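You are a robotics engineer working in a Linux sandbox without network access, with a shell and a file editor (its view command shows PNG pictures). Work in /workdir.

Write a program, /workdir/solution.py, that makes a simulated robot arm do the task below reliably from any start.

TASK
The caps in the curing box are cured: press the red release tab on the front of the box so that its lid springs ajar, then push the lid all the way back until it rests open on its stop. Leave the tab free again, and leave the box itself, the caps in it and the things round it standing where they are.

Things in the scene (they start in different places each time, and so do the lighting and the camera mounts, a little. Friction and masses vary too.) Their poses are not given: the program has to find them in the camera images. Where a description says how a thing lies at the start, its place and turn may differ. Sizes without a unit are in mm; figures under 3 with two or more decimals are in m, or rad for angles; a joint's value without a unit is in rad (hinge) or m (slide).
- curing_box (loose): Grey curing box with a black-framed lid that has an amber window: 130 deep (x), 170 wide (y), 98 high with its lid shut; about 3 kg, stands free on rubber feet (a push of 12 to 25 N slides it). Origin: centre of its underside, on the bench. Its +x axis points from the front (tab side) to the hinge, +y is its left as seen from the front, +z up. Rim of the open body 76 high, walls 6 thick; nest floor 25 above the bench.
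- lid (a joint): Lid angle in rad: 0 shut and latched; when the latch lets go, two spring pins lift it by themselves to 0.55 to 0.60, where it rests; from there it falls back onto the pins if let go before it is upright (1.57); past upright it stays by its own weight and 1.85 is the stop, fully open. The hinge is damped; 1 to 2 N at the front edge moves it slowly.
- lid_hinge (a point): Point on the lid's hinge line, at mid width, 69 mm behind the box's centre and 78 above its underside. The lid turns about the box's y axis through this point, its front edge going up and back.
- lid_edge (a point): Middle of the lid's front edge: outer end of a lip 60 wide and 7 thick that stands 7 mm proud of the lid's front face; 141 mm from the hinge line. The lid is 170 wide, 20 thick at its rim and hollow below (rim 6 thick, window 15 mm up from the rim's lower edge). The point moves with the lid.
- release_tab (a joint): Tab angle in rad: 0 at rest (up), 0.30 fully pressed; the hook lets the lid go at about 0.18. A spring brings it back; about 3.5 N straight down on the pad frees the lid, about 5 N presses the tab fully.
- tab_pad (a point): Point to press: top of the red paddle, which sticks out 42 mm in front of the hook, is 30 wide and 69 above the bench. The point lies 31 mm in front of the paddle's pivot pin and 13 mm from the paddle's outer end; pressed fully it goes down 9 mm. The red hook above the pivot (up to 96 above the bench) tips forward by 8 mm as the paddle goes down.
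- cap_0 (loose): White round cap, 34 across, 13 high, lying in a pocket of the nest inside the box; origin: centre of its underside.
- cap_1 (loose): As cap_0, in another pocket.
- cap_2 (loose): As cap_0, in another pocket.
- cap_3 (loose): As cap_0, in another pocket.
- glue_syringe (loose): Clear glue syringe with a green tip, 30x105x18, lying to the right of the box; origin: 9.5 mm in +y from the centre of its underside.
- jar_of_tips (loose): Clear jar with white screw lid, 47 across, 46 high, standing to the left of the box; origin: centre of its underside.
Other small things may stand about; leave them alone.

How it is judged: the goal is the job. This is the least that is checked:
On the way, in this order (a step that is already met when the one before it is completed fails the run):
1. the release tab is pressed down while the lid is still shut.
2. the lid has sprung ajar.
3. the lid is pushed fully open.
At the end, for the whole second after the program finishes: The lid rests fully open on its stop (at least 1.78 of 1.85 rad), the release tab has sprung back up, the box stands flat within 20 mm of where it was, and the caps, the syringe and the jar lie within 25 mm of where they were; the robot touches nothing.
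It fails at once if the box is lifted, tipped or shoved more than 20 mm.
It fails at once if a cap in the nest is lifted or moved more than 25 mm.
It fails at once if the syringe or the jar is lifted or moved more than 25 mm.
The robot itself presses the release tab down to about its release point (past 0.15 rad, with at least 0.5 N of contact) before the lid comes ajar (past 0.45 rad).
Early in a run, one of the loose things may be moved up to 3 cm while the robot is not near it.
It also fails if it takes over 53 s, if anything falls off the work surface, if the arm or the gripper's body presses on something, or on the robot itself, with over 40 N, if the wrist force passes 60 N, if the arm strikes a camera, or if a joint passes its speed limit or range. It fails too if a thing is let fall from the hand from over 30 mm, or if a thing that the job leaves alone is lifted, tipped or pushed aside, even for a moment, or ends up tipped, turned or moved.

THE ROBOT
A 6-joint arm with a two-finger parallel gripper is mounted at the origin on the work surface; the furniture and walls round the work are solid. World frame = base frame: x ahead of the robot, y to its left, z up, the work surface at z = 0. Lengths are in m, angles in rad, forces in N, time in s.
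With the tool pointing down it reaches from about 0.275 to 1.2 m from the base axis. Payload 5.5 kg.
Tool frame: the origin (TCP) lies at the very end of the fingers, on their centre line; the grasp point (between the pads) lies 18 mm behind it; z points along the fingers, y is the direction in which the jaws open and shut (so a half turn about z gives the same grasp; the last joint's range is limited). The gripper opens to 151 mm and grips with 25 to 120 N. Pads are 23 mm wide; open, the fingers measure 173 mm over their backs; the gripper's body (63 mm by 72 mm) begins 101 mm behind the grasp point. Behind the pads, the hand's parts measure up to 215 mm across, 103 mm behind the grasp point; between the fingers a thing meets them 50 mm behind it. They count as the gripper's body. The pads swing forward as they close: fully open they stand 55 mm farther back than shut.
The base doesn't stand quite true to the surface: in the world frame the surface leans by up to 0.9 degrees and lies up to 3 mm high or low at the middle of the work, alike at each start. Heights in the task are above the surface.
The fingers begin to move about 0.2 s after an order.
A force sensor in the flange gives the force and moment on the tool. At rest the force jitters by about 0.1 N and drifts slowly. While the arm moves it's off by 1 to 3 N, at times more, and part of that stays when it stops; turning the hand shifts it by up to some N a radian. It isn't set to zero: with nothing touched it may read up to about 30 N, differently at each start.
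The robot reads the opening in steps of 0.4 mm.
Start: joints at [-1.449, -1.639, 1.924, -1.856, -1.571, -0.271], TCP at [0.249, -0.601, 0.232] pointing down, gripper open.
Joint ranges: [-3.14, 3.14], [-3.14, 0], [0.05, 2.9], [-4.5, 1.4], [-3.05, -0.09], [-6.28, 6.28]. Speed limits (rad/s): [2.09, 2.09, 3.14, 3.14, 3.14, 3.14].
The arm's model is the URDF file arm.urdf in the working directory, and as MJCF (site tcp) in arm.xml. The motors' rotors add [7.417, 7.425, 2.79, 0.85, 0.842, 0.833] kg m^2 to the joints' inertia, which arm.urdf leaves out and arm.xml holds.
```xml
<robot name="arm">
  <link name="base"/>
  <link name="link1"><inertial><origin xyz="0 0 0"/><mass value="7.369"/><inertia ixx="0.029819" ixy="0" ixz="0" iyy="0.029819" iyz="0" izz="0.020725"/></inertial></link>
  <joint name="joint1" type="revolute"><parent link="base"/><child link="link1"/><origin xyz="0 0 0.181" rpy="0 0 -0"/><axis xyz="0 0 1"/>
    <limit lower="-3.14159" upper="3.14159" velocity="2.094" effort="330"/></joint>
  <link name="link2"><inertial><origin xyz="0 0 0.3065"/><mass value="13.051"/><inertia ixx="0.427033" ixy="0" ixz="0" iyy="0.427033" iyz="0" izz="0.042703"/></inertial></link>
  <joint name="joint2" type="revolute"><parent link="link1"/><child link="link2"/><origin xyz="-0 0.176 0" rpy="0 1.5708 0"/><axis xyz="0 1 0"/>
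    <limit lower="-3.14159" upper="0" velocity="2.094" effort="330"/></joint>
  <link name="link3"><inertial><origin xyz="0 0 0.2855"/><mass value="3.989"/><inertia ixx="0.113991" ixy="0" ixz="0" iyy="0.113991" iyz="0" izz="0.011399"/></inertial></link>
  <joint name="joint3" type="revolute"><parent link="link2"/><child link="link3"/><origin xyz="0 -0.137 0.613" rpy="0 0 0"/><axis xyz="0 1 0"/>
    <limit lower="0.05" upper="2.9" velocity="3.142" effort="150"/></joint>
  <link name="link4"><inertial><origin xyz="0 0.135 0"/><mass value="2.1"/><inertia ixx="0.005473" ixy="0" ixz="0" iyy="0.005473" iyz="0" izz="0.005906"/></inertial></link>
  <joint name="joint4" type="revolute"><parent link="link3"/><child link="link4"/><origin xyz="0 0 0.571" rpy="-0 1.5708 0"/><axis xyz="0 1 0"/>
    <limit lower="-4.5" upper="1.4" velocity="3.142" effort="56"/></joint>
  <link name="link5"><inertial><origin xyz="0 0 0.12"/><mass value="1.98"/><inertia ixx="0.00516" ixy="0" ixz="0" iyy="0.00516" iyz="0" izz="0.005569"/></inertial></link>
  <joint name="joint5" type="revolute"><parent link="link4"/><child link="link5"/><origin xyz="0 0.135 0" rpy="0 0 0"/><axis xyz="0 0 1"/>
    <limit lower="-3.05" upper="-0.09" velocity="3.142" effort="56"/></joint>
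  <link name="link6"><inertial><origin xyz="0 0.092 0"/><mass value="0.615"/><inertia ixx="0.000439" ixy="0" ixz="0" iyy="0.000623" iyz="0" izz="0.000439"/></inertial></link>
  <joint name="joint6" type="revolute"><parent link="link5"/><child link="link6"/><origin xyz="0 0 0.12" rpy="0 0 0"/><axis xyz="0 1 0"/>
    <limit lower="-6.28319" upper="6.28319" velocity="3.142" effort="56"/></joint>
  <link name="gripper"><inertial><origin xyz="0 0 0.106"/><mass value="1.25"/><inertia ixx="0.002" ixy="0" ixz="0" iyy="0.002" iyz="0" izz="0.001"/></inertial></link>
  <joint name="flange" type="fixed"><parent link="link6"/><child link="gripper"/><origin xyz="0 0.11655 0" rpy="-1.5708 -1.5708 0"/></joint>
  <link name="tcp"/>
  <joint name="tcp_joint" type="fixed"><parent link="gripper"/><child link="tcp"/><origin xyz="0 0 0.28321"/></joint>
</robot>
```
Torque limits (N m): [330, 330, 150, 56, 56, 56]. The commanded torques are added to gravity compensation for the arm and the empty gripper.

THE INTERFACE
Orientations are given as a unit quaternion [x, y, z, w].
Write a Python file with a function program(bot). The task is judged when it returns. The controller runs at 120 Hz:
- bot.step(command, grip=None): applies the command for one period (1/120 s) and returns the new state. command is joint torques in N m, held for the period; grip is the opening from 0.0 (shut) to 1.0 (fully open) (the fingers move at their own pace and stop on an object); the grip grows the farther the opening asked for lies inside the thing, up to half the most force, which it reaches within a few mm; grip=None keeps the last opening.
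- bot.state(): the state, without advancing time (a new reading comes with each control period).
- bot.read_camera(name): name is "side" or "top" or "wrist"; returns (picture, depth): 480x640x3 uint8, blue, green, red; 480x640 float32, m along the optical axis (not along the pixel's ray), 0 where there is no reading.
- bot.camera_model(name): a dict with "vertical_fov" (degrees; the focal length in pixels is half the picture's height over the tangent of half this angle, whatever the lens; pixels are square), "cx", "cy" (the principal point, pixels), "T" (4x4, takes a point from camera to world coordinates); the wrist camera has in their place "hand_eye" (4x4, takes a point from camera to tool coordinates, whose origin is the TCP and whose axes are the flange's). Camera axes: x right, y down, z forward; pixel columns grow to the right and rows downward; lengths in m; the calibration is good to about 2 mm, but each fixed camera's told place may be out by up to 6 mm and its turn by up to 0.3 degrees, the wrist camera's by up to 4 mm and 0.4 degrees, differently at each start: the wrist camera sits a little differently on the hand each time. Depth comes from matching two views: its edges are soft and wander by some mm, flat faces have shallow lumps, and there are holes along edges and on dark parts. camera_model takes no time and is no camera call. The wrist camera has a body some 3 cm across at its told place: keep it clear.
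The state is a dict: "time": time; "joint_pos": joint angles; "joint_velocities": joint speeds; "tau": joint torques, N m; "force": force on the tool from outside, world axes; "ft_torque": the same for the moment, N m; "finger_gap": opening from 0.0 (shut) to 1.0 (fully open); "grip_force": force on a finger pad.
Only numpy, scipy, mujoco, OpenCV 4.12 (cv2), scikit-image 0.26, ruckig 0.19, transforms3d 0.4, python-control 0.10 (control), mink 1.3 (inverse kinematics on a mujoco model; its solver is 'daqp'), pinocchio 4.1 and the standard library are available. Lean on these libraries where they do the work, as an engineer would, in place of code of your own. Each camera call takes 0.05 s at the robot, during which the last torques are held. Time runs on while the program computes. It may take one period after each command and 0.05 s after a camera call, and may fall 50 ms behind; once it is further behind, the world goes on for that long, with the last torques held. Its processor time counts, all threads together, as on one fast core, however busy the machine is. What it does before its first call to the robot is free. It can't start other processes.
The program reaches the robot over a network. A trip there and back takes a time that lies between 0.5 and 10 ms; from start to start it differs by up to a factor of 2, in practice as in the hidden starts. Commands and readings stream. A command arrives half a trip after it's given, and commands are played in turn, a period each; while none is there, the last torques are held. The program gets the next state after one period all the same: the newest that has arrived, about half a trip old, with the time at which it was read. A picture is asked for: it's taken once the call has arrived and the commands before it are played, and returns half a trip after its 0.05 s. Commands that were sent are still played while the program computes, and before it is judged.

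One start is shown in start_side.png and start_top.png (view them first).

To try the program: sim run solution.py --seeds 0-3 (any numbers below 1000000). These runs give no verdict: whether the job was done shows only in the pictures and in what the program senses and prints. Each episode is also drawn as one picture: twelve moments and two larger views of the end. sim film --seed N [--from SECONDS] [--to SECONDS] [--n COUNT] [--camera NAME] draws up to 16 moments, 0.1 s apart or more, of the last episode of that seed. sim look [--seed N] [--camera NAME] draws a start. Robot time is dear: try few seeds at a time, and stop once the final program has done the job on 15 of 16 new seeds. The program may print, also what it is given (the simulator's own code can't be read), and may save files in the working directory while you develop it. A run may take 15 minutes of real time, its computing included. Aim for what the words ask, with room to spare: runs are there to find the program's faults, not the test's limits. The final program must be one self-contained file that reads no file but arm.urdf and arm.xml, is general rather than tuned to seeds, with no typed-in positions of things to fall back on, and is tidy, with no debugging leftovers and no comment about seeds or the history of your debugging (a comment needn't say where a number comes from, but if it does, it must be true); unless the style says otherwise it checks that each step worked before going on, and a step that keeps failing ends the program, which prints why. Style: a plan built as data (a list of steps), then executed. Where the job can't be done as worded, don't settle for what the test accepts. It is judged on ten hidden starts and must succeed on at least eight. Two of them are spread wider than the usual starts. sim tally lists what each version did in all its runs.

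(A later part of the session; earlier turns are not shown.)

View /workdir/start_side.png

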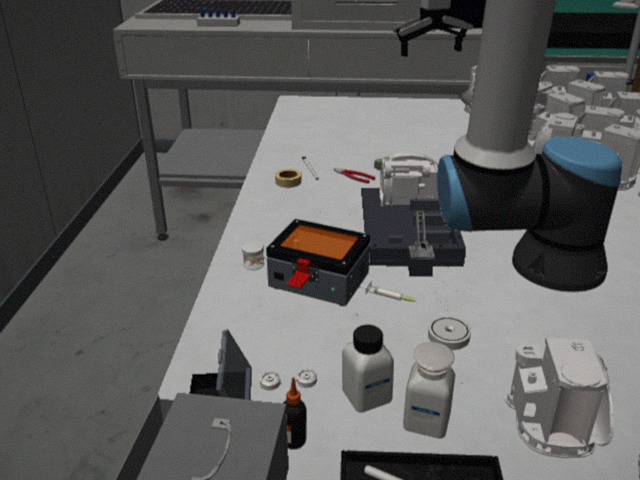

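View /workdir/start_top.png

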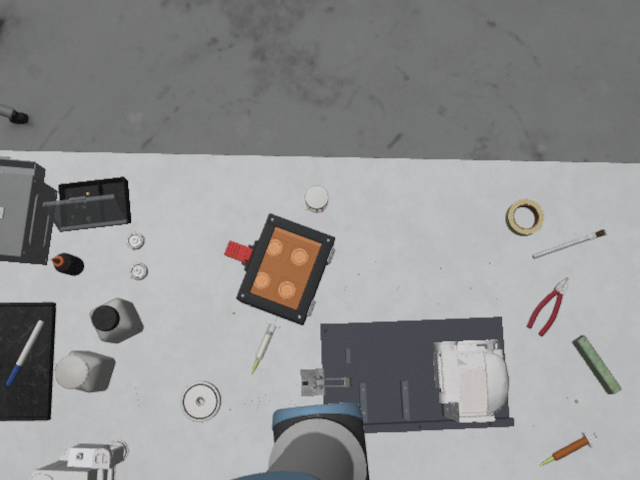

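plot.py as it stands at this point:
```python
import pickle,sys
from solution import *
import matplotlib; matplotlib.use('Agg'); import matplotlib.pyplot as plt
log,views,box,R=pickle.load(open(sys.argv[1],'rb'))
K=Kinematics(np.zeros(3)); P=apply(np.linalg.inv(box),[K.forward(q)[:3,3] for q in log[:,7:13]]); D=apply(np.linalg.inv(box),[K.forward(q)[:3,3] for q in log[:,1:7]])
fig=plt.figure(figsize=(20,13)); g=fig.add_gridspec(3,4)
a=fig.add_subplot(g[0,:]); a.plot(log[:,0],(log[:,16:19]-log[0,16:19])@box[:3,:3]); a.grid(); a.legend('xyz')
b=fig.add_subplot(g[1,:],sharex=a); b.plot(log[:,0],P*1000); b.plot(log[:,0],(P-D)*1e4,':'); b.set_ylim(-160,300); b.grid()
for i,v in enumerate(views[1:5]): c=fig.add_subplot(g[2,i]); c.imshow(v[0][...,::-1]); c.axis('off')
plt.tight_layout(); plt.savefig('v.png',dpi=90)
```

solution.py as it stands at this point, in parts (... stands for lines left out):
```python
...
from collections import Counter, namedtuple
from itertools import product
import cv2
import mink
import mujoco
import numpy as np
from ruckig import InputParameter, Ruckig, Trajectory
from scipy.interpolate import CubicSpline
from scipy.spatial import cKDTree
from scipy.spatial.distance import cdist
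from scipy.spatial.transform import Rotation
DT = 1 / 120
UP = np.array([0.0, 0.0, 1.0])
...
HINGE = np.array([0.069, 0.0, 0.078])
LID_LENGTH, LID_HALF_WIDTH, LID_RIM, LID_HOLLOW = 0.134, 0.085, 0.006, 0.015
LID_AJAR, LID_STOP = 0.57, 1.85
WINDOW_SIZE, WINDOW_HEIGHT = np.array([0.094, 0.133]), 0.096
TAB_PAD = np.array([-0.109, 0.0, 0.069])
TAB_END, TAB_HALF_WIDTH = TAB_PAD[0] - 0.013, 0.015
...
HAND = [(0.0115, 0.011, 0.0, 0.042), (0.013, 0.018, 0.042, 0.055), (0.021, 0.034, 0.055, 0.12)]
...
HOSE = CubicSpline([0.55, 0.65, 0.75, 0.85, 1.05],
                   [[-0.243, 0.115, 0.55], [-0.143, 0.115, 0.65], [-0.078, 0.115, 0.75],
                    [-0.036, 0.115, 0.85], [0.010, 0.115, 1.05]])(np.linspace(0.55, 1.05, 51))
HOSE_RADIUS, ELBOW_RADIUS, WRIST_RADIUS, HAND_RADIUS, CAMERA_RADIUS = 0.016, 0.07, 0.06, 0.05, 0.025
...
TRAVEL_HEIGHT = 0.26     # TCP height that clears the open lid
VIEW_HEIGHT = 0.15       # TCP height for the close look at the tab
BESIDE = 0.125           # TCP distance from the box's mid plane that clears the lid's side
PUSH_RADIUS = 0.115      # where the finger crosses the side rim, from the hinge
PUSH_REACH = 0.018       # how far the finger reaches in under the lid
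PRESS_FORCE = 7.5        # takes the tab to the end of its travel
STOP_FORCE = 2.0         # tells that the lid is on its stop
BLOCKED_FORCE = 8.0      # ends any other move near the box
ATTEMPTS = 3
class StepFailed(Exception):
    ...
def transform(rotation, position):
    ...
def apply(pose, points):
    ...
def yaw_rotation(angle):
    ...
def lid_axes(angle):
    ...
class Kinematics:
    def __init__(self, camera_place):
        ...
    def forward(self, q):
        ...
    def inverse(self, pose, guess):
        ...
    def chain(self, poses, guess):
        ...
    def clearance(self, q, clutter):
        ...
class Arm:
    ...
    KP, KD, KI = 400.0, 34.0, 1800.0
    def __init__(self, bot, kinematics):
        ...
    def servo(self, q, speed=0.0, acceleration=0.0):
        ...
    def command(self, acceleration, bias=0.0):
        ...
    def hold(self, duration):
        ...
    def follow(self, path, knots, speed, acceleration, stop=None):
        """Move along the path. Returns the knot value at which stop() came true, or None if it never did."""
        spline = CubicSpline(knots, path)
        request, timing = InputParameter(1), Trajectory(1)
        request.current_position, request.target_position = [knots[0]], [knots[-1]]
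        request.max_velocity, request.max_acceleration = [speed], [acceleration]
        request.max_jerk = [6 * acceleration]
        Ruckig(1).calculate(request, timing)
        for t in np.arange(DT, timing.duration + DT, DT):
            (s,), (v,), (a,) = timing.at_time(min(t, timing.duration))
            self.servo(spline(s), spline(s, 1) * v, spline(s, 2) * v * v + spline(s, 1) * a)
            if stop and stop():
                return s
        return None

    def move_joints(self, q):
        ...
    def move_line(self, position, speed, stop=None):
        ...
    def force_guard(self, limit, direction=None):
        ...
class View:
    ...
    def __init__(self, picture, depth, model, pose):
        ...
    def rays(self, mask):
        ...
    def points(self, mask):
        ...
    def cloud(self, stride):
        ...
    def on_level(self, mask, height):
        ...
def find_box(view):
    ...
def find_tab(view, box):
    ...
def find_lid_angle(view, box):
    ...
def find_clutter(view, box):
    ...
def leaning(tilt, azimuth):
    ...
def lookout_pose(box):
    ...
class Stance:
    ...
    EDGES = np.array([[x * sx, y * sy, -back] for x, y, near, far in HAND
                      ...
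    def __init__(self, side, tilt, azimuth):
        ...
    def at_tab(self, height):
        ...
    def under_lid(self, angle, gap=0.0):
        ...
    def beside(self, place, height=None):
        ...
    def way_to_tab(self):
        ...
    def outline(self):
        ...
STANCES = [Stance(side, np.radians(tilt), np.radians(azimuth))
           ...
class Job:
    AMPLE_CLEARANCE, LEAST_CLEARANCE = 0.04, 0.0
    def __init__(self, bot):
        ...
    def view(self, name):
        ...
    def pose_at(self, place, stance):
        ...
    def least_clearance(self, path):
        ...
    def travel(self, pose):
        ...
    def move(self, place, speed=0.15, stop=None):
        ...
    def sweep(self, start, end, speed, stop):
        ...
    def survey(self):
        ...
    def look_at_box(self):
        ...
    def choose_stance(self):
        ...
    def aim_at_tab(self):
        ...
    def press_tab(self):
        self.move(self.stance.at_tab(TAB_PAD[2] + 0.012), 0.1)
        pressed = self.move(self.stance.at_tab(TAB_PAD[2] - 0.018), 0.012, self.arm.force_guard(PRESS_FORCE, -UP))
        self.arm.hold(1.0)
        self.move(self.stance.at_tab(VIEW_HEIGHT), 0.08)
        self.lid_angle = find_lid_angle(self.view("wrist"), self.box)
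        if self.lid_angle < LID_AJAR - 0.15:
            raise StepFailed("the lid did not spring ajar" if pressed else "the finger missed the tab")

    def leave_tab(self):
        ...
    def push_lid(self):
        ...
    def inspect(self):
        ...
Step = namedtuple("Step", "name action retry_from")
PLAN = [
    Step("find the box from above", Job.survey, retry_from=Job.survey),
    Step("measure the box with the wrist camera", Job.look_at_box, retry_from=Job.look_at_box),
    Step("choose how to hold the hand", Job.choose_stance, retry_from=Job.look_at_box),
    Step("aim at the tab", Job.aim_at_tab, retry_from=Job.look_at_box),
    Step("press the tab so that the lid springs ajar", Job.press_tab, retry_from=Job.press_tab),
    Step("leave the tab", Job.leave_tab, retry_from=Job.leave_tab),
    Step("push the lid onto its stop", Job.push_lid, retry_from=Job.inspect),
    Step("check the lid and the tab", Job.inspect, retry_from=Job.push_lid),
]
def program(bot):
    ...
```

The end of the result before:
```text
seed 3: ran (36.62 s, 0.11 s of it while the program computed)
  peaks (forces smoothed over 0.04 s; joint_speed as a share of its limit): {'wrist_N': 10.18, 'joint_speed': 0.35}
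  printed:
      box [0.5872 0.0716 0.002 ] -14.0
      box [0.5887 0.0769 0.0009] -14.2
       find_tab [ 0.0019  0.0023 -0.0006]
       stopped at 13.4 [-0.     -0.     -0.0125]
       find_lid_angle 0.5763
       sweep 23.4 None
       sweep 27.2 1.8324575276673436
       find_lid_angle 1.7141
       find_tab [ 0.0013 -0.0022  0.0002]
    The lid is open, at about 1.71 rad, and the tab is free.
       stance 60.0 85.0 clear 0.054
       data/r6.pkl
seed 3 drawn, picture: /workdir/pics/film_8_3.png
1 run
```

```bash
cd /workdir; python3 plot.py data/r6.pkl
```

View /workdir/v.png

View /workdir/pics/film_8_3.png

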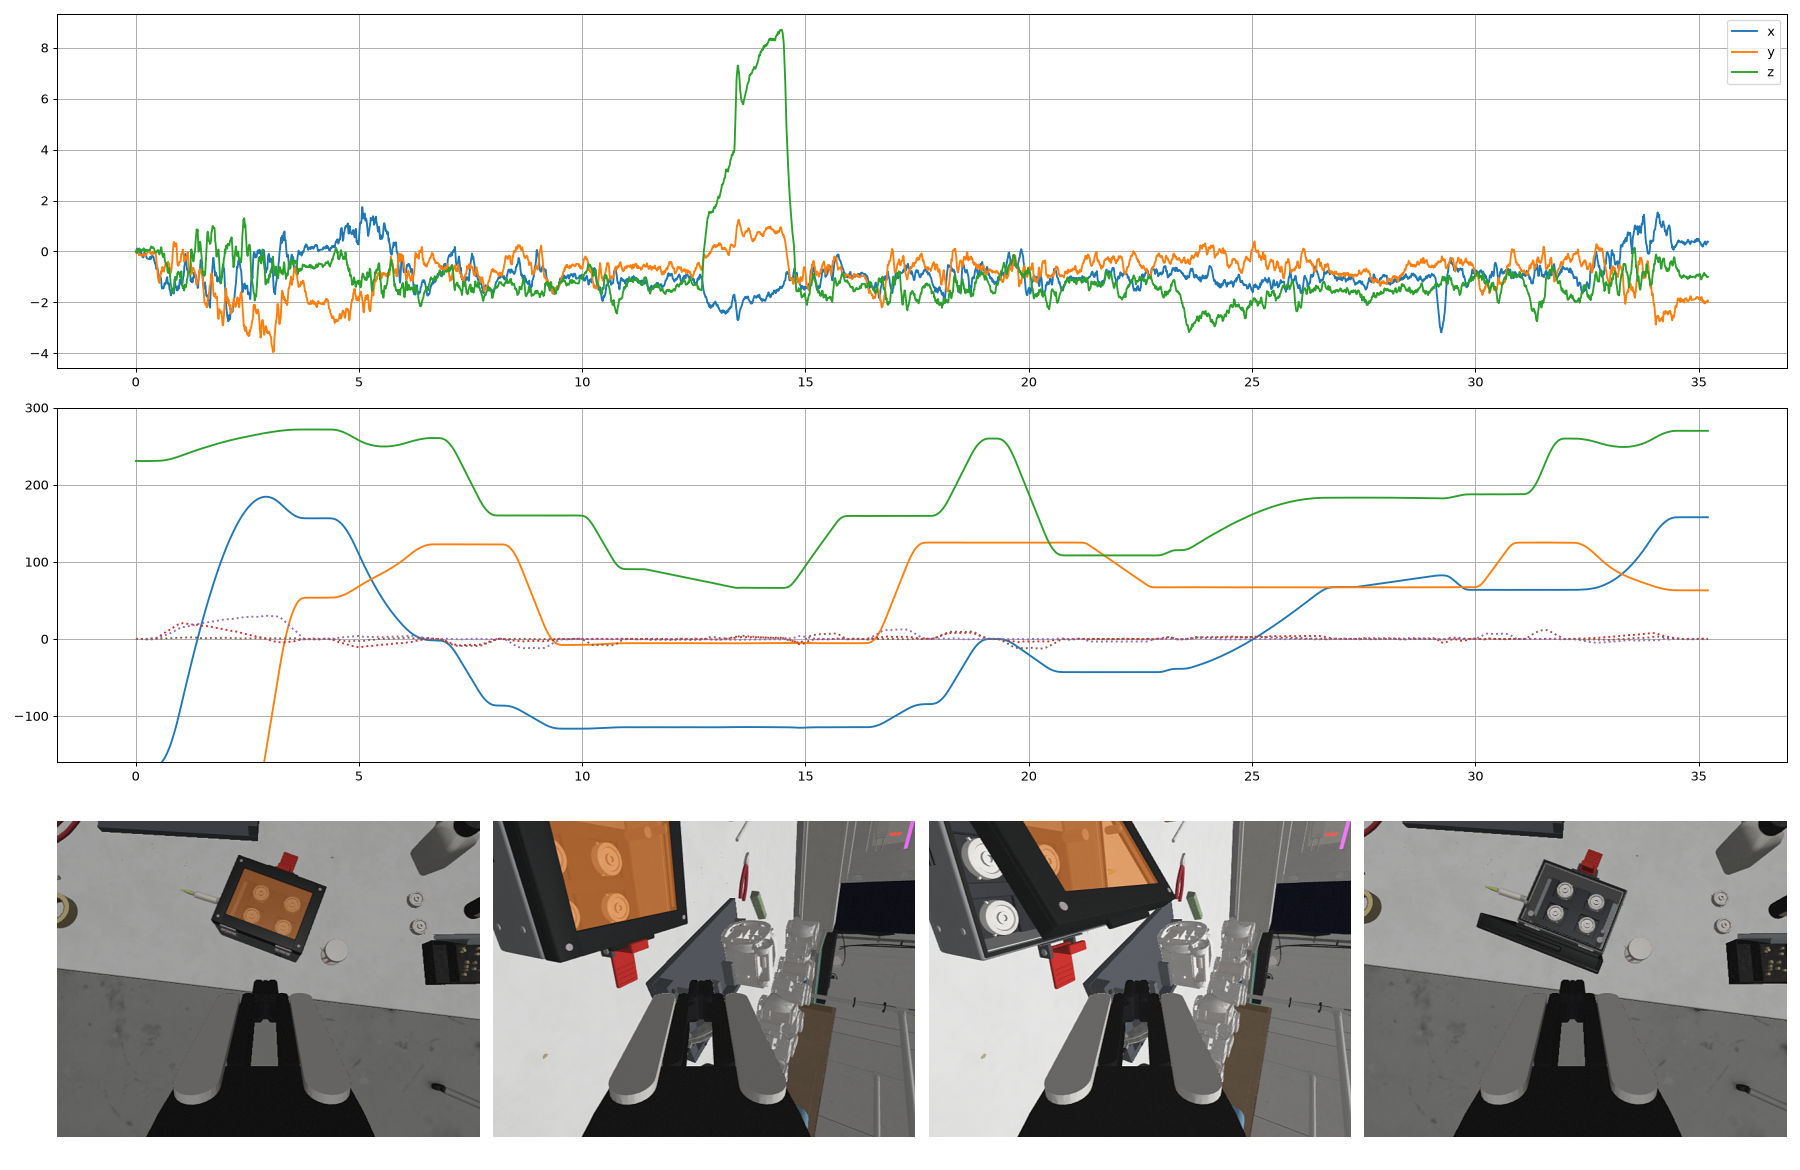

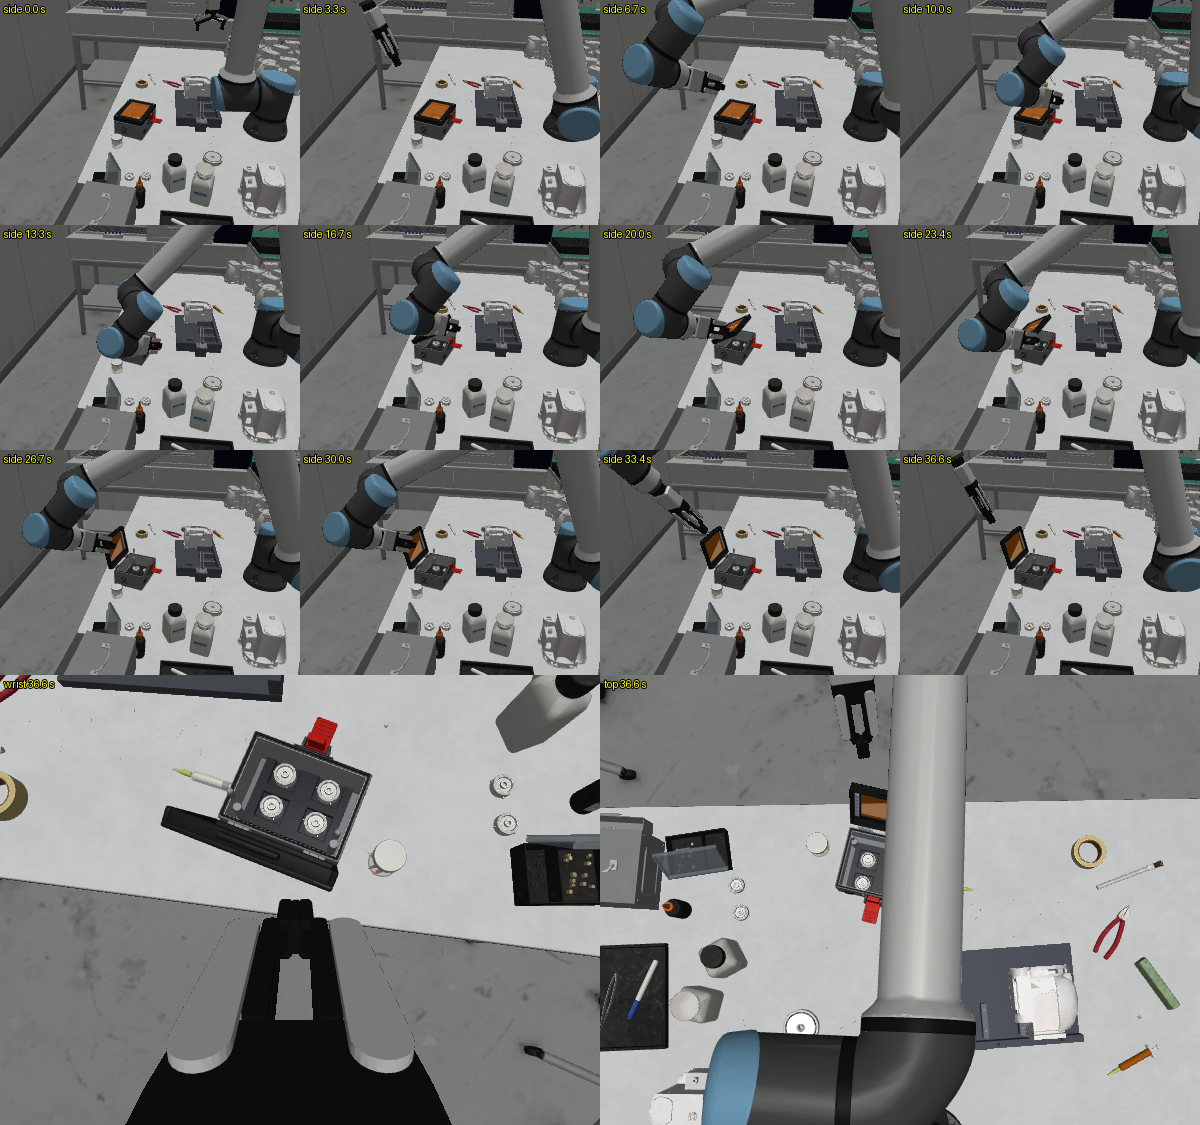

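```bash
cd /workdir; python3 - <<'E'
s=open('solution.py').read()
s=s.replace("""            if stop and stop():
                return s""","""            if stop and stop():
                self.q = np.array(self.state["joint_pos"])
                return s""").replace("TAB_PAD[2] - 0.018","TAB_PAD[2] - 0.022")
open('solution.py','w').write(s)
E
cat solution.py instr.py > dev.py; sim run dev.py --seeds 0-2
cat > lidplot.py <<'E'
import pickle,sys
from solution import *
import matplotlib; matplotlib.use('Agg'); import matplotlib.pyplot as plt
fs=sys.argv[1:]; fig,ax=plt.subplots(2,len(fs),figsize=(20,11))
for i,f in enumerate(fs):
    log,views,box,R=pickle.load(open(f,'rb'))
    for a,v,th in zip(ax[:,i],views[-2:],(.575,1.85)):
        P=apply(np.linalg.inv(box),View(*v).cloud(2)); P=P[(abs(P[:,1])<.085)&(abs(P[:,0])<.16)]
        a.scatter(P[:,0],P[:,2],s=1,c=abs(P[:,1])); o=HINGE+np.array([[.004,0,0],[.134,0,0],[.134,0,.02],[.004,0,.02],[.004,0,0]])@lid_axes(th).T; a.plot(o[:,0],o[:,2],'r',lw=.7); a.set_aspect('equal'); a.set_ylim(0,.25)
plt.tight_layout(); plt.savefig('v.png',dpi=90)
E
python3 lidplot.py data/r{6,7,8,9}.pkl
```

View /workdir/v.png

```text
seed 0: ran (35.69 s, 0.11 s of it while the program computed)
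  peaks (forces smoothed over 0.04 s; joint_speed as a share of its limit): {'wrist_N': 8.23, 'joint_speed': 0.35}
  printed:
      box [ 0.6206 -0.0552 -0.0069] -156.2
      box [ 0.6206 -0.0543  0.003 ] -155.9
       find_tab [ 0.0055  0.003  -0.0012]
       stopped at 13.0 [ 0.0002 -0.0001 -0.0149]
       find_lid_angle 0.5705
       sweep 23.0 None
       sweep 26.9 1.8344575276673436
       find_lid_angle 1.7386
       find_tab [-0.0021 -0.0027  0.0006]
    The lid is open, at about 1.74 rad, and the tab is free.
       stance 60.0 95.0 clear 0.073
       data/r7.pkl
seed 1: stopped at 1.91 s: the force at the wrist passed 60 N (1.91 s)
  peaks (forces smoothed over 0.04 s; joint_speed as a share of its limit): {'wrist_N': 60.08, 'joint_speed': 0.35}
  printed:
    Traceback (most recent call last):
      File "/workdir/dev.py", line 555, in program
        try: _program(bot)
             ~~~~~~~~^^^^^
      File "/workdir/dev.py", line 508, in program
        step.action(job)
        ~~~~~~~~~~~^^^^^
      File "/workdir/dev.py", line 403, in look_at_box
        self.travel(lookout_pose(self.box))
        ~~~~~~~~~~~^^^^^^^^^^^^^^^^^^^^^^^^
      File "/workdir/dev.py", line 386, in travel
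        self.arm.move_joints(q)
        ~~~~~~~~~~~~~~~~~~~~^^^
      File "/workdir/dev.py", line 184, in move_joints
        self.follow([self.q, q], [0.0, length], 1.1, 2.0)
        ~~~~~~~~~~~^^^^^^^^^^^^^^^^^^^^^^^^^^^^^^^^^^^^^^
      File "/workdir/dev.py", line 175, in follow
        self.servo(spline(s), spline(s, 1) * v, spline(s, 2) * v * v + spline(s, 1) * a)
        ~~~~~~~~~~^^^^^^^^^^^^^^^^^^^^^^^^^^^^^^^^^^^^^^^^^^^^^^^^^^^^^^^^^^^^^^^^^^^^^^
      File "/workdir/dev.py", line 148, in servo
        self.command(wanted, self.data.qfrc_bias)
        ~~~~~~~~~~~~^^^^^^^^^^^^^^^^^^^^^^^^^^^^^
      File "/workdir/dev.py", line 527, in cmd
        _cmd(self,*a); s=self.state; LOG.append(np.r_[s['time'],self.q,s['joint_pos'],s['force'],self.force])
        ~~~~^^^^^^^^^
      File "/workdir/dev.py", line 153, in command
        self.state = self.bot.step(torque + bias, grip=0.0)
                     ~~~~~~~~~~~~~^^^^^^^^^^^^^^^^^^^^^^^^^
    Over: ended
    
    During handling of the above exception, another exception occurred:
    
    Traceback (most recent call last):
      File "/workdir/dev.py", line 557, in program
        j=JOB[0]; a=-j.stance.rotation[:,2]; print('   stance',np.degrees(np.arccos(a[2])).round(),np.degrees(np.arctan2(a[1],a[0])).round(),'clear',round(j.least_clearance(np.array(LOG)[300::12,1:7]),3))
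                     ^^^^^^^^^^^^^^^^^
    AttributeError: 'NoneType' object has no attribute 'rotation'
      box [ 0.5818  0.1008 -0.004 ] 137.0
seed 2: stopped at 1.97 s: the force at the wrist passed 60 N (1.97 s)
  peaks (forces smoothed over 0.04 s; joint_speed as a share of its limit): {'wrist_N': 62.02, 'joint_speed': 0.35}
  printed:
    Traceback (most recent call last):
      File "/workdir/dev.py", line 555, in program
        try: _program(bot)
             ~~~~~~~~^^^^^
      File "/workdir/dev.py", line 508, in program
        step.action(job)
        ~~~~~~~~~~~^^^^^
      File "/workdir/dev.py", line 403, in look_at_box
        self.travel(lookout_pose(self.box))
        ~~~~~~~~~~~^^^^^^^^^^^^^^^^^^^^^^^^
      File "/workdir/dev.py", line 386, in travel
        self.arm.move_joints(q)
        ~~~~~~~~~~~~~~~~~~~~^^^
      File "/workdir/dev.py", line 184, in move_joints
        self.follow([self.q, q], [0.0, length], 1.1, 2.0)
        ~~~~~~~~~~~^^^^^^^^^^^^^^^^^^^^^^^^^^^^^^^^^^^^^^
      File "/workdir/dev.py", line 175, in follow
        self.servo(spline(s), spline(s, 1) * v, spline(s, 2) * v * v + spline(s, 1) * a)
        ~~~~~~~~~~^^^^^^^^^^^^^^^^^^^^^^^^^^^^^^^^^^^^^^^^^^^^^^^^^^^^^^^^^^^^^^^^^^^^^^
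      File "/workdir/dev.py", line 148, in servo
        self.command(wanted, self.data.qfrc_bias)
        ~~~~~~~~~~~~^^^^^^^^^^^^^^^^^^^^^^^^^^^^^
      File "/workdir/dev.py", line 527, in cmd
        _cmd(self,*a); s=self.state; LOG.append(np.r_[s['time'],self.q,s['joint_pos'],s['force'],self.force])
        ~~~~^^^^^^^^^
      File "/workdir/dev.py", line 153, in command
        self.state = self.bot.step(torque + bias, grip=0.0)
                     ~~~~~~~~~~~~~^^^^^^^^^^^^^^^^^^^^^^^^^
    Over: ended
    
    During handling of the above exception, another exception occurred:
    
    Traceback (most recent call last):
      File "/workdir/dev.py", line 557, in program
        j=JOB[0]; a=-j.stance.rotation[:,2]; print('   stance',np.degrees(np.arccos(a[2])).round(),np.degrees(np.arctan2(a[1],a[0])).round(),'clear',round(j.least_clearance(np.array(LOG)[300::12,1:7]),3))
                     ^^^^^^^^^^^^^^^^^
    AttributeError: 'NoneType' object has no attribute 'rotation'
      box [0.5314 0.124  0.0051] 32.5
seed 0 drawn, picture: /workdir/pics/film_11_0.png
seed 1 drawn, picture: /workdir/pics/film_11_1.png
seed 2 drawn, picture: /workdir/pics/film_11_2.png
3 run
Traceback (most recent call last):
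  File "/workdir/lidplot.py", line 6, in <module>
    log,views,box,R=pickle.load(open(f,'rb'))
                                ~~~~^^^^^^^^
FileNotFoundError: [Errno 2] No such file or directory: 'data/r8.pkl'
```

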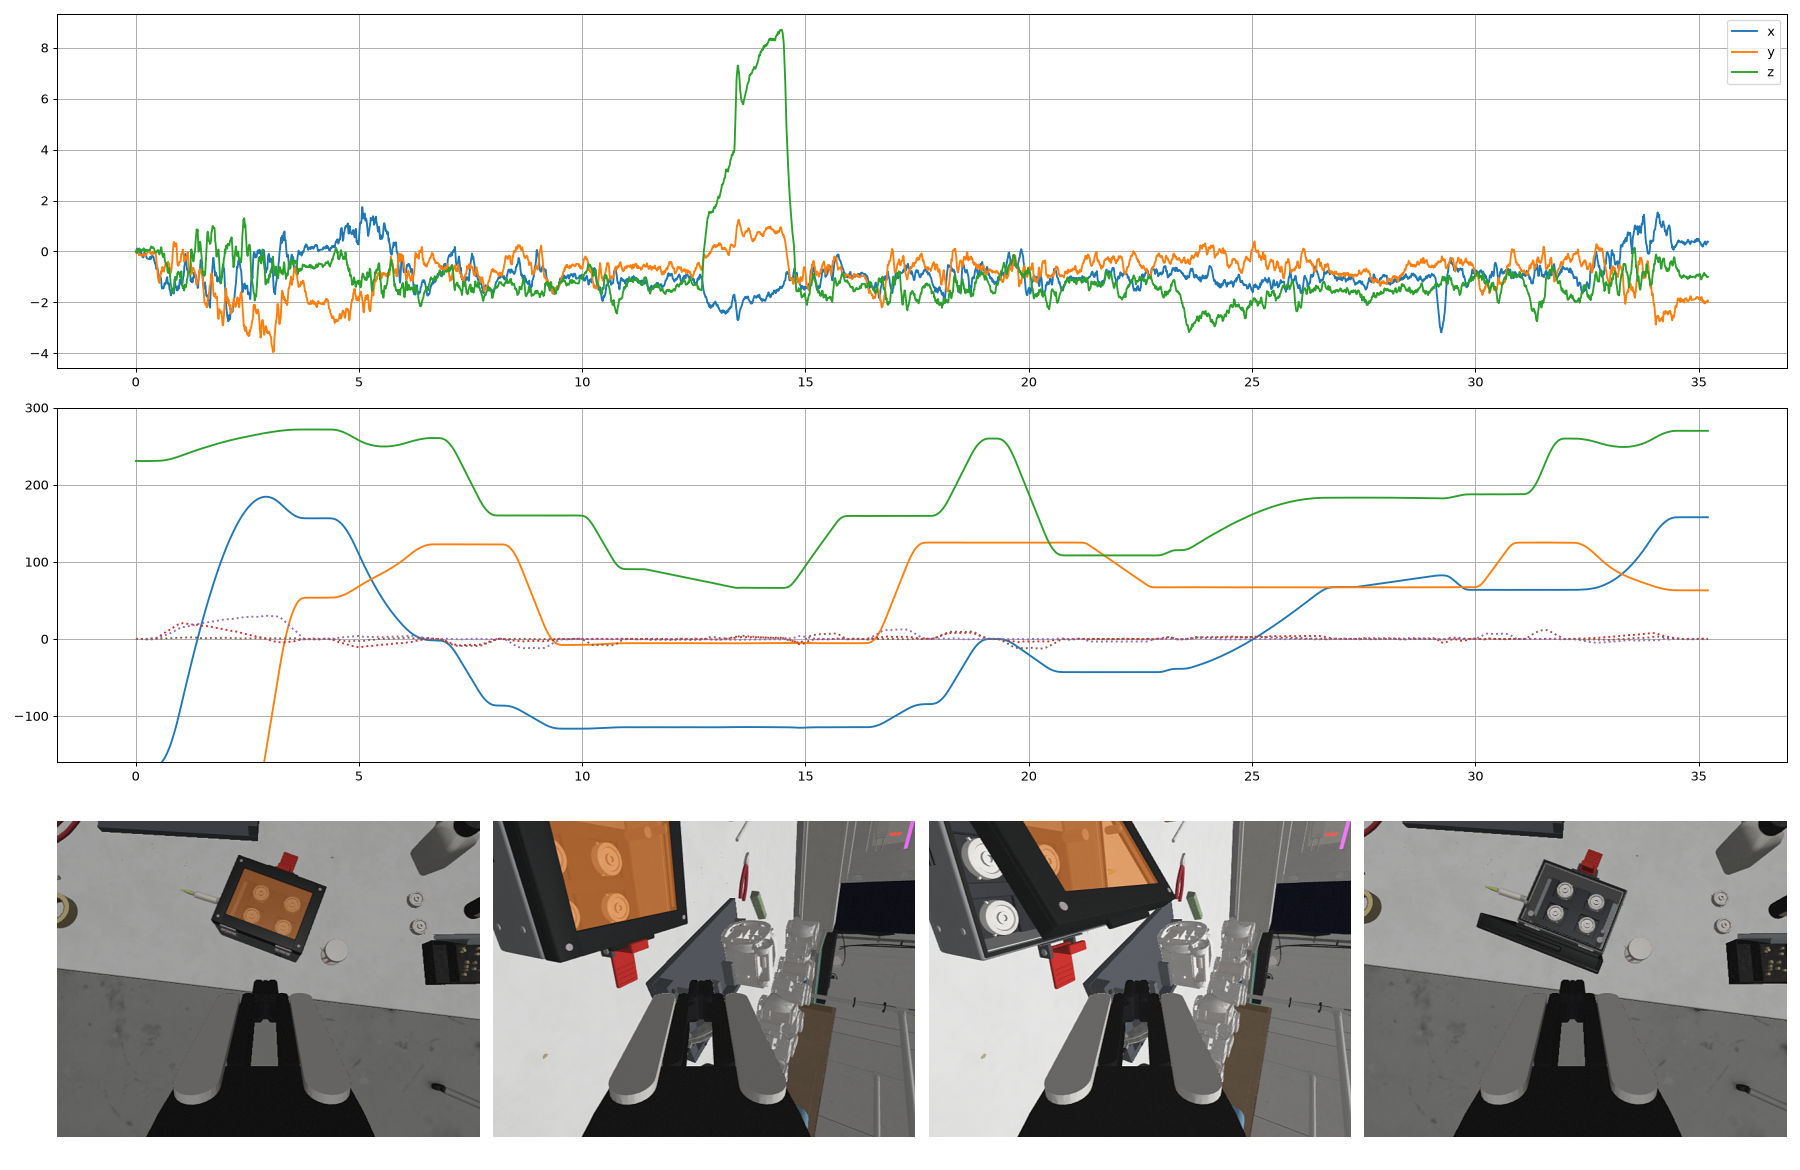

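View /workdir/pics/film_11_1.png

```bash
cd /workdir; cat > t6.py <<'E'
from solution import *
np.set_printoptions(precision=3,suppress=True)
K=Kinematics(np.zeros(3)); q0=np.array([-1.449, -1.639, 1.924, -1.856, -1.571, -0.271])
for b in ([.5818,.1008,0],[.5314,.124,0],[.5872,.0716,0],[.62,-.055,0]):
    q=K.inverse(lookout_pose(transform(np.eye(3),b)),q0); print(q)
    for u in (0,.1,.2,.3,.4,.5,.7): print('  ',K.forward(q0+u*(q-q0))[:3,3],K.config.data.xpos[3],K.config.data.xpos[6])
E
python3 t6.py
```

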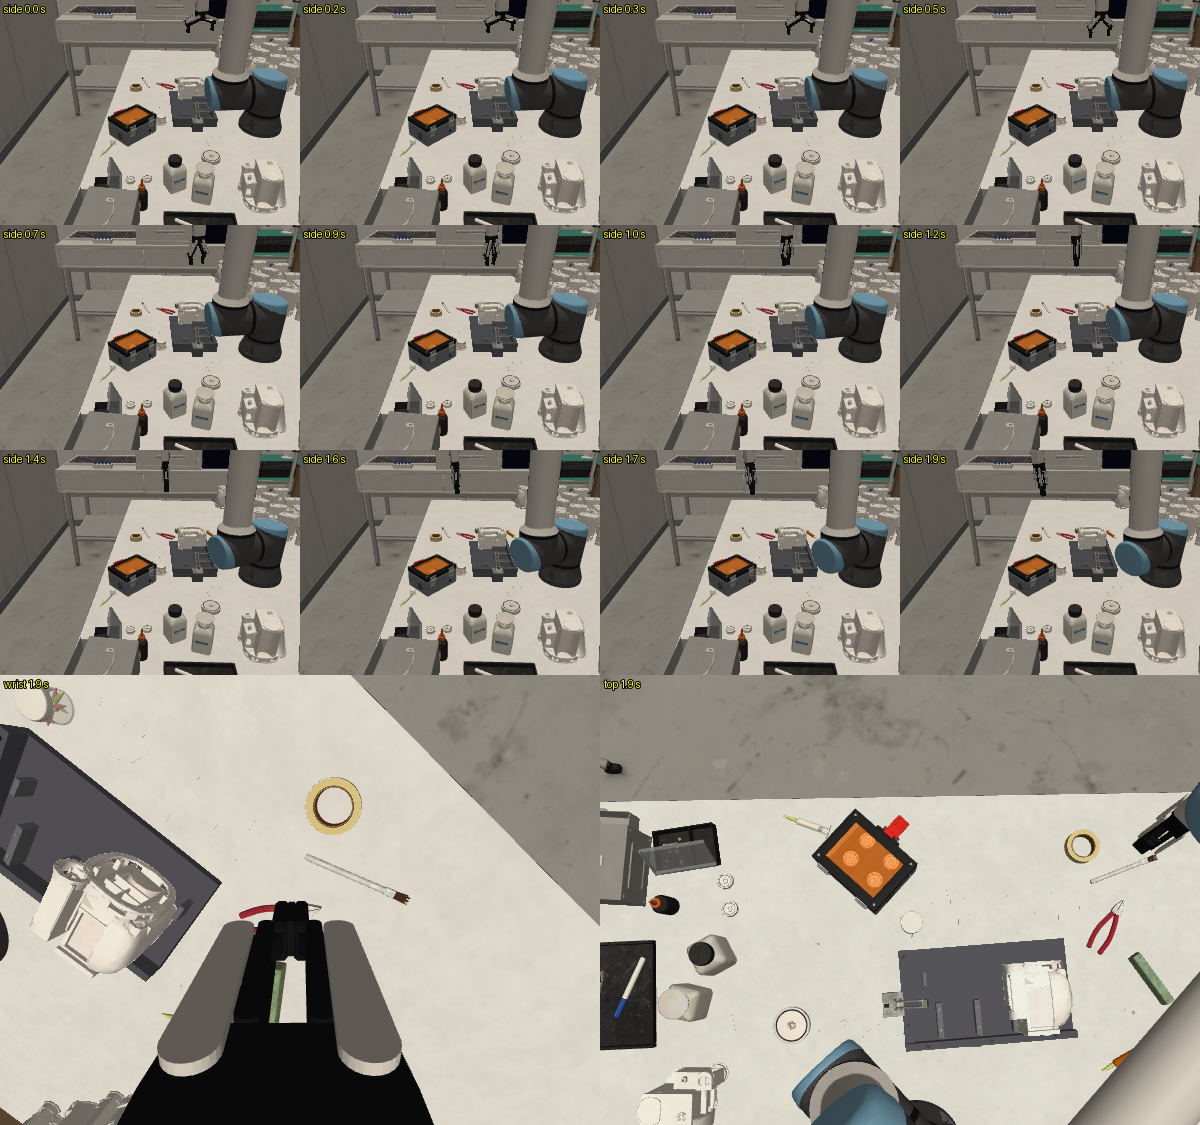

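```text
[-0.017 -1.175  1.287 -1.254 -1.65  -3.313]
   [ 0.249 -0.601  0.232] [0.034 0.046 0.793] [ 0.249 -0.6    0.632]
   [ 0.332 -0.573  0.238] [0.034 0.023 0.794] [ 0.34  -0.589  0.638]
   [ 0.413 -0.533  0.244] [0.042 0.002 0.794] [ 0.433 -0.562  0.642]
   [ 0.489 -0.482  0.249] [ 0.056 -0.017  0.792] [ 0.524 -0.52   0.645]
   [ 0.559 -0.419  0.253] [ 0.076 -0.03   0.79 ] [ 0.612 -0.463  0.647]
   [ 0.62  -0.345  0.257] [ 0.1   -0.038  0.786] [ 0.694 -0.391  0.647]
   [ 0.711 -0.172  0.264] [ 0.157 -0.032  0.774] [ 0.827 -0.203  0.645]
[ 0.031 -1.251  1.392 -1.284 -1.654 -3.321]
   [ 0.249 -0.601  0.232] [0.034 0.046 0.793] [ 0.249 -0.6    0.632]
   [ 0.334 -0.567  0.237] [0.033 0.028 0.794] [ 0.342 -0.582  0.636]
   [ 0.414 -0.52   0.241] [0.038 0.011 0.794] [ 0.434 -0.549  0.639]
   [ 0.488 -0.462  0.245] [ 0.049 -0.004  0.793] [ 0.524 -0.5    0.641]
   [ 0.553 -0.393  0.249] [ 0.064 -0.015  0.792] [ 0.608 -0.436  0.642]
   [ 0.609 -0.315  0.252] [ 0.084 -0.021  0.789] [ 0.684 -0.358  0.643]
   [ 0.685 -0.136  0.26 ] [ 0.129 -0.014  0.781] [ 0.803 -0.162  0.641]
[-0.067 -1.173  1.285 -1.253 -1.65  -3.312]
   [ 0.249 -0.601  0.232] [0.034 0.046 0.793] [ 0.249 -0.6    0.632]
   [ 0.33  -0.575  0.238] [0.034 0.023 0.794] [ 0.337 -0.59   0.638]
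   [ 0.408 -0.538  0.244] [0.042 0.001 0.794] [ 0.427 -0.567  0.642]
   [ 0.482 -0.489  0.249] [ 0.056 -0.018  0.792] [ 0.517 -0.529  0.645]
   [ 0.551 -0.43   0.253] [ 0.076 -0.032  0.79 ] [ 0.603 -0.476  0.647]
   [ 0.612 -0.361  0.257] [ 0.1   -0.041  0.786] [ 0.684 -0.408  0.648]
   [ 0.705 -0.197  0.264] [ 0.157 -0.038  0.774] [ 0.82  -0.232  0.645]
[-0.27  -1.119  1.207 -1.229 -1.647 -3.307]
   [ 0.249 -0.601  0.232] [0.034 0.046 0.793] [ 0.249 -0.6    0.632]
   [ 0.319 -0.585  0.24 ] [0.036 0.019 0.794] [ 0.326 -0.601  0.639]
   [ 0.389 -0.561  0.246] [ 0.044 -0.007  0.794] [ 0.406 -0.591  0.644]
   [ 0.457 -0.527  0.252] [ 0.059 -0.03   0.792] [ 0.488 -0.569  0.648]
   [ 0.522 -0.485  0.257] [ 0.08  -0.049  0.788] [ 0.571 -0.535  0.651]
   [ 0.584 -0.434  0.261] [ 0.106 -0.063  0.783] [ 0.651 -0.489  0.651]
   [ 0.69  -0.308  0.267] [ 0.168 -0.073  0.767] [ 0.798 -0.36   0.648]
```

```bash
cd /workdir; python3 - <<'E'
s=open('instr.py').read()
s=s.replace("s['force'],self.force])","s['force'],self.force,s['joint_velocities'],s['tau'],s['finger_gap'],s['grip_force']])")
s=s.replace("j=JOB[0]; a=","j=JOB[0]; pickle.dump(np.array(LOG),open('data/last.pkl','wb')); a=")
open('instr.py','w').write(s)
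E
cat solution.py instr.py > dev.py; sim run dev.py --seeds 1 | head -3; python3 - <<'E'
import pickle,numpy as np
import matplotlib; matplotlib.use('Agg'); import matplotlib.pyplot as plt
L=pickle.load(open('data/last.pkl','rb')); t=L[:,0]
f,a=plt.subplots(3,2,figsize=(20,12)); a=a.ravel()
for x,y,n in zip(a,[L[:,1:7]-L[:,7:13],L[:,13:16],L[:,19:25],L[:,25:31],L[:,31:33],np.gradient(t)],'err force vel tau grip dt'.split()): x.plot(t,y,'.-'); x.set_title(n); x.legend('123456')
plt.tight_layout(); plt.savefig('v.png',dpi=85)
E
```

View /workdir/v.png

```text
seed 1: stopped at 1.91 s: the force at the wrist passed 60 N (1.91 s)
  peaks (forces smoothed over 0.04 s; joint_speed as a share of its limit): {'wrist_N': 60.08, 'joint_speed': 0.35}
  printed:
```

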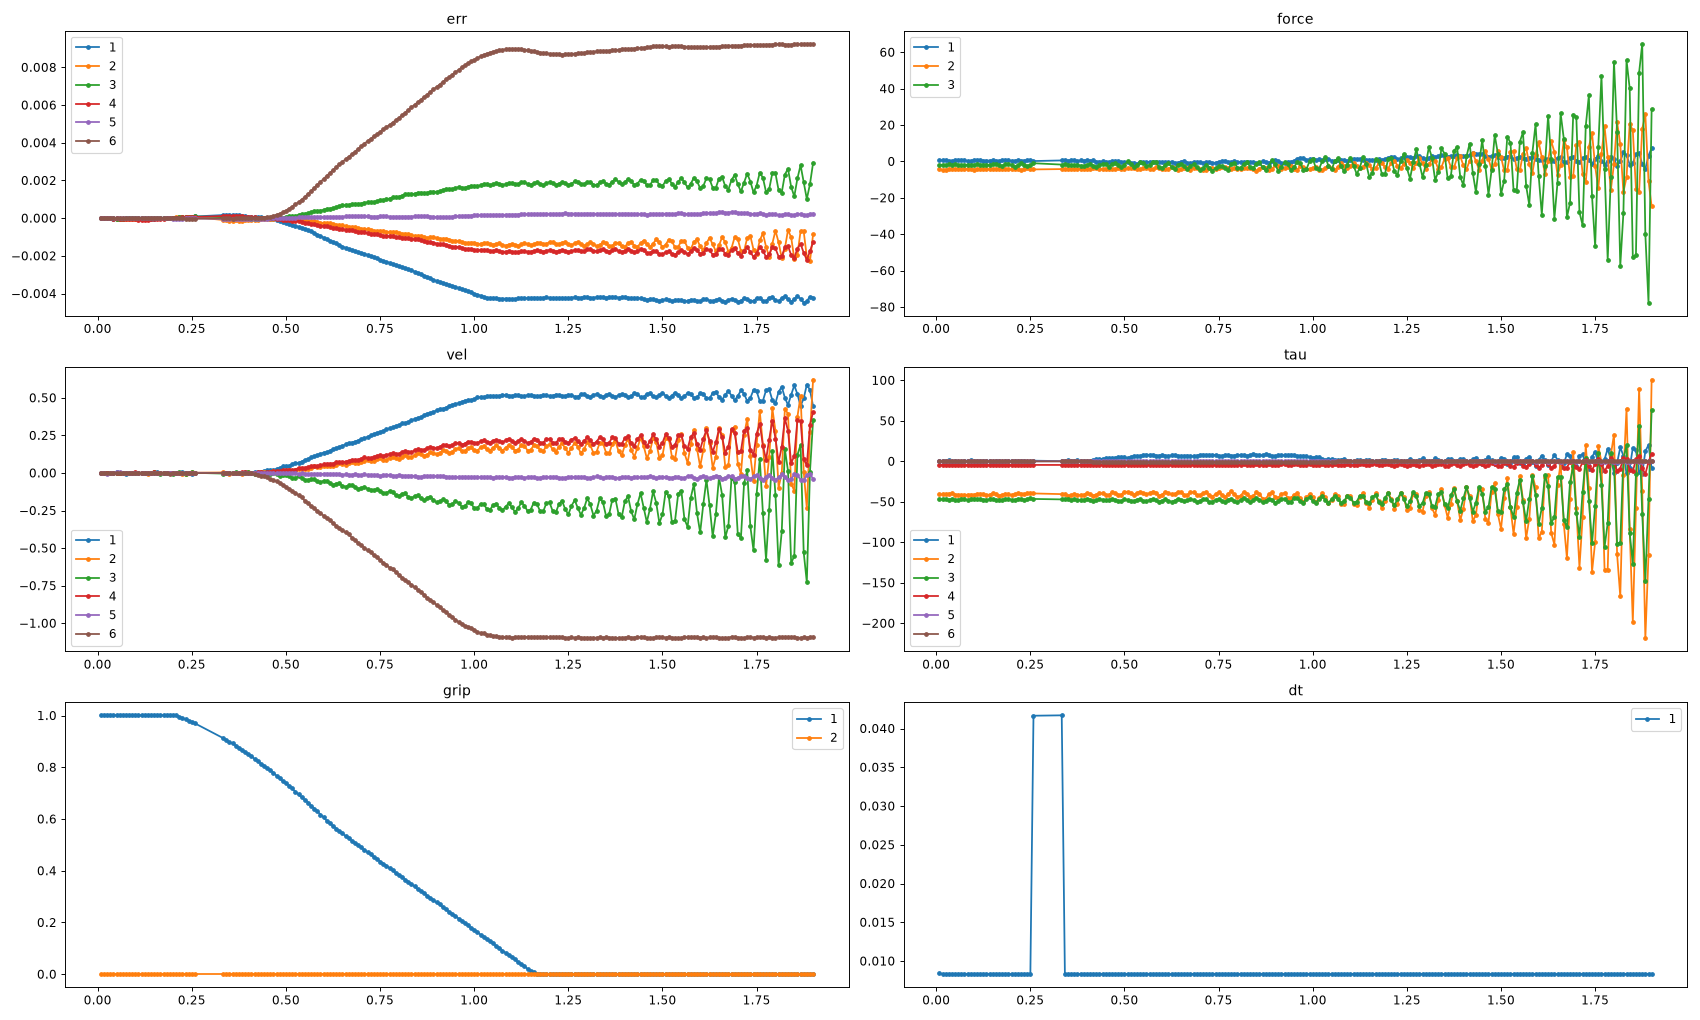

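```bash
cd /workdir; cat > stab.py <<'E'
import numpy as np, mujoco, scipy.linalg as sl
np.set_printoptions(precision=2,suppress=True,linewidth=150)
m=mujoco.MjModel.from_xml_path('arm.xml'); d=mujoco.MjData(m); DT=1/120
def mass(q):
    d.qpos[:]=q; mujoco.mj_forward(m,d); M=np.zeros((6,6))
    for i in range(6):
        r=np.zeros(6); mujoco.mj_mulM(m,d,r,np.eye(6)[i]); M[:,i]=r
    return M
B=np.diag(m.dof_armature)
def poles(q,K,beta,delay,kp,kd,ki,fir):
    M=mass(q); L=M-B+np.eye(6)*1e-3; K=np.diag(K); D=K*beta; Z=np.zeros((6,6)); I=np.eye(6); Bi=np.linalg.inv(B); Li=np.linalg.inv(L)
    A=np.block([[Z,Z,I,Z,Z],[Z,Z,Z,I,Z],[-Bi@K,Bi@K,-Bi@D,Bi@D,Bi],[Li@K,-Li@K,Li@D,-Li@D,Z],[Z]*5]); E=sl.expm(A*DT); Ad,Bd=E[:24,:24],E[:24,24:]
    h=np.r_[np.zeros(delay),fir]; n=len(h); N=24+6+6*n; F=np.zeros((N,N))
    S=np.diag(np.sqrt(np.ones(6)))
    def G(k): k=np.sqrt(np.ones(6)*k); return k[:,None]*M*k
    u=np.zeros((6,N)); u[:,:6]=-G(kp); u[:,12:18]=-G(kd); u[:,24:30]=-G(ki)
    F[:24,:24]=Ad; F[24:30,24:30]=I; F[24:30,:6]=DT*I; F[30:36]=u
    for k in range(1,n): F[30+6*k:36+6*k,24+6*k:30+6*k]=I
    F[:24]+=h[0]*Bd@u
    for k in range(1,n): F[:24,24+6*k:30+6*k]+=h[k]*Bd
    z=np.linalg.eigvals(F); z=z[abs(z)>.3]; return np.log(z.astype(complex))/DT
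q=np.array([-.9,-1.45,1.67,-1.6,-1.6,-1.5]); Qs=[q,np.array([0,-1.,1.05,-1.2,-1.6,-3]),np.array([.4,-1.3,2.1,-.8,-.6,-1.5]),np.array([0,-.7,1.2,-1,-1.6,0]),np.array([-1.449,-1.639,1.924,-1.856,-1.571,0])]
if __name__=='__main__':
  for k in (3e4,4.5e4,6e4,9e4):
    for beta in (.0005,.001,.002):
      r=[]
      for dl in (0,1,2):
        p=poles(q,k*np.array([1,1,.55,.2,.2,.2]),beta,dl,400,34,1800,[1]); p=p[abs(p.imag)>70]; w=p[np.argmax(p.real)]; r.append('%.1f@%.0fHz'%(w.real,abs(w.imag)/6.28))
      print(k,beta,r)
E
python3 stab.py
```

```text
30000.0 0.0005 ['-13.3@21Hz', '2.4@22Hz', '17.3@16Hz']
30000.0 0.001 ['-17.9@21Hz', '0.1@21Hz', '16.0@16Hz']
30000.0 0.002 ['-27.0@21Hz', '-2.5@21Hz', '13.6@17Hz']
45000.0 0.0005 ['-15.2@26Hz', '5.9@23Hz', '17.3@18Hz']
45000.0 0.001 ['-22.0@26Hz', '3.8@23Hz', '15.3@18Hz']
45000.0 0.002 ['-33.2@20Hz', '0.1@23Hz', '11.4@18Hz']
60000.0 0.0005 ['-16.8@30Hz', '9.4@24Hz', '16.2@20Hz']
60000.0 0.001 ['-25.9@30Hz', '6.5@24Hz', '13.6@20Hz']
60000.0 0.002 ['-38.7@24Hz', '1.0@24Hz', '8.3@20Hz']
90000.0 0.0005 ['-19.6@37Hz', '12.5@27Hz', '12.7@23Hz']
90000.0 0.001 ['-30.7@30Hz', '8.1@27Hz', '8.6@23Hz']
90000.0 0.002 ['-49.6@29Hz', '-0.4@27Hz', '0.7@23Hz']
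```

```bash
cd /workdir; cat > stab2.py <<'E'
from stab import *
v=lambda a,b: np.array([a]*3+[b]*3,float)
for name,c in {'old':(400,34,1800,[1]),'A':(v(150,300),v(20,28),v(400,1000),[.25]*4),'B':(v(120,250),v(17,25),v(300,800),[.25]*4),'C':(v(120,250),v(17,25),v(300,800),[1/3]*3),'D':(v(120,250),v(17,25),v(300,800),[1]),'E':(v(100,200),v(15,22),v(200,600),[.25]*4),'F':(v(100,200),v(15,22),v(200,600),[.2]*5),'G':(v(120,200),v(17,22),v(300,600),[.25]*4)}.items():
  r=[]
  for dl in (0,1,2):
    hi=-99; lo=9
    for qq in Qs:
      for k,beta in ((6e4,.001),(9e4,.0015),(9e4,.001),(1.2e5,.001)):
        p=poles(qq,k*np.array([1,1,.55,.2,.2,.2]),beta,dl,*c)
        hi=max(hi,p[abs(p.imag)>60].real.max()); l=p[abs(p.imag)<=60]; lo=min(lo,(-l.real/abs(l)).min())
    r.append('flex %.1f rigid zeta %.2f'%(hi,lo))
  print(name,r)
E
python3 stab2.py
```

```text
old ['flex -24.6 rigid zeta 0.83', 'flex 15.4 rigid zeta 0.68', 'flex 19.7 rigid zeta 0.41']
A ['flex -1.0 rigid zeta 0.83', 'flex 3.0 rigid zeta 0.44', 'flex 1.5 rigid zeta 0.19']
B ['flex -1.9 rigid zeta 0.92', 'flex 1.8 rigid zeta 0.54', 'flex 0.5 rigid zeta 0.27']
C ['flex -5.3 rigid zeta 0.86', 'flex 3.8 rigid zeta 0.76', 'flex 4.0 rigid zeta 0.39']
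D ['flex -16.9 rigid zeta 0.80', 'flex -0.5 rigid zeta 0.86', 'flex 8.2 rigid zeta 0.80']
E ['flex -2.5 rigid zeta 0.81', 'flex 1.0 rigid zeta 0.69', 'flex -0.2 rigid zeta 0.38']
F ['flex -2.7 rigid zeta 0.83', 'flex -1.9 rigid zeta 0.51', 'flex -4.1 rigid zeta 0.28']
G ['flex -1.9 rigid zeta 0.92', 'flex 1.8 rigid zeta 0.69', 'flex 0.5 rigid zeta 0.38']
```

```bash
cd /workdir; cat > ident.py <<'E'
from stab import *
import pickle
from scipy.optimize import least_squares
L=pickle.load(open('data/last.pkl','rb')); L=L[L[:,0]>1.3]; t=L[:,0]-L[0,0]
def fit(s,Y):
    e=np.exp((s[0]+1j*s[1])*t); A=np.c_[e.real,e.imag,t*0+1,t,t*t]; c=np.linalg.lstsq(A,Y,rcond=None)[0]; return (A@c-Y).ravel(),c[0]-1j*c[1]
s=least_squares(lambda s:fit(s,L[:,19:25])[0],[4,177]).x; print(s,np.std(fit(s,L[:,19:25])[0]))
V=fit(s,L[:,19:25])[1]; Q=fit(s,L[:,7:13])[1]; T=fit(s,L[:,25:31])[1]
p=s[0]+1j*s[1]; q=L[-20,7:13]; M=mass(q); U=-M@(400*Q+34*V)
print('V',V/V[1]); print('V/(pQ)',V/(p*Q)); print('T/U',abs(T/U),np.angle(T/U)/(s[1]*DT))
for dl in (0,1,2):
    def res(x):
        K=np.diag(np.exp(x[[0,0,1,2,2,2]])); Kc=K*(1+p*np.exp(x[3])); Ll=M-B
        Zm=B*p*p+Kc-Kc@np.linalg.inv(Ll*p*p+Kc)@Kc
        r=np.linalg.solve(Zm,U*np.exp(-p*DT*(dl+x[4]))*(1-np.exp(-p*DT))/(p*DT))*p-V
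        return np.r_[r.real/abs(V[1]),r.imag/abs(V[1]),x[4]*.2]
    for k in (5e4,1e5):
      r=least_squares(res,np.r_[np.log([k,k/2,k/5,.001]),0]); print(dl,np.exp(r.x[:4])*[1,1,1,1e3],r.x[4].round(2),r.cost)
E
python3 ident.py
```

```text
[  4.2  178.64] 0.0034412799031593505
V [-0.15+0.12j  1.  +0.j    1.33+0.25j  0.47+0.15j -0.02+0.06j  0.  +0.j  ]
V/(pQ) [-2.46-0.16j -2.16+0.76j -1.85+2.75j -1.32+2.09j -3.04-0.37j  0.62-0.08j]
T/U [0.51 0.62 0.68 0.74 0.59 0.46] [ 1.56  1.69  1.85  1.96  1.76 -0.65]
0 [94723.67 43688.56  7538.68     0.53] 0.77 0.016441761548455218
0 [   43731.01    25613.46 16207206.96        0.  ] 0.62 0.18565580848604876
1 [100790.19  49026.46   8945.58      1.03] -0.05 0.0028592613278195455
1 [100790.03  49026.37   8945.53      1.03] -0.05 0.00285926133098714
2 [    387.28    3470.96   20926.15 1251916.76] -1.38 1.1256936842125778
2 [5.17e+09 8.73e+08 9.94e+05 2.67e-05] -1.38 1.1262597005156108
```

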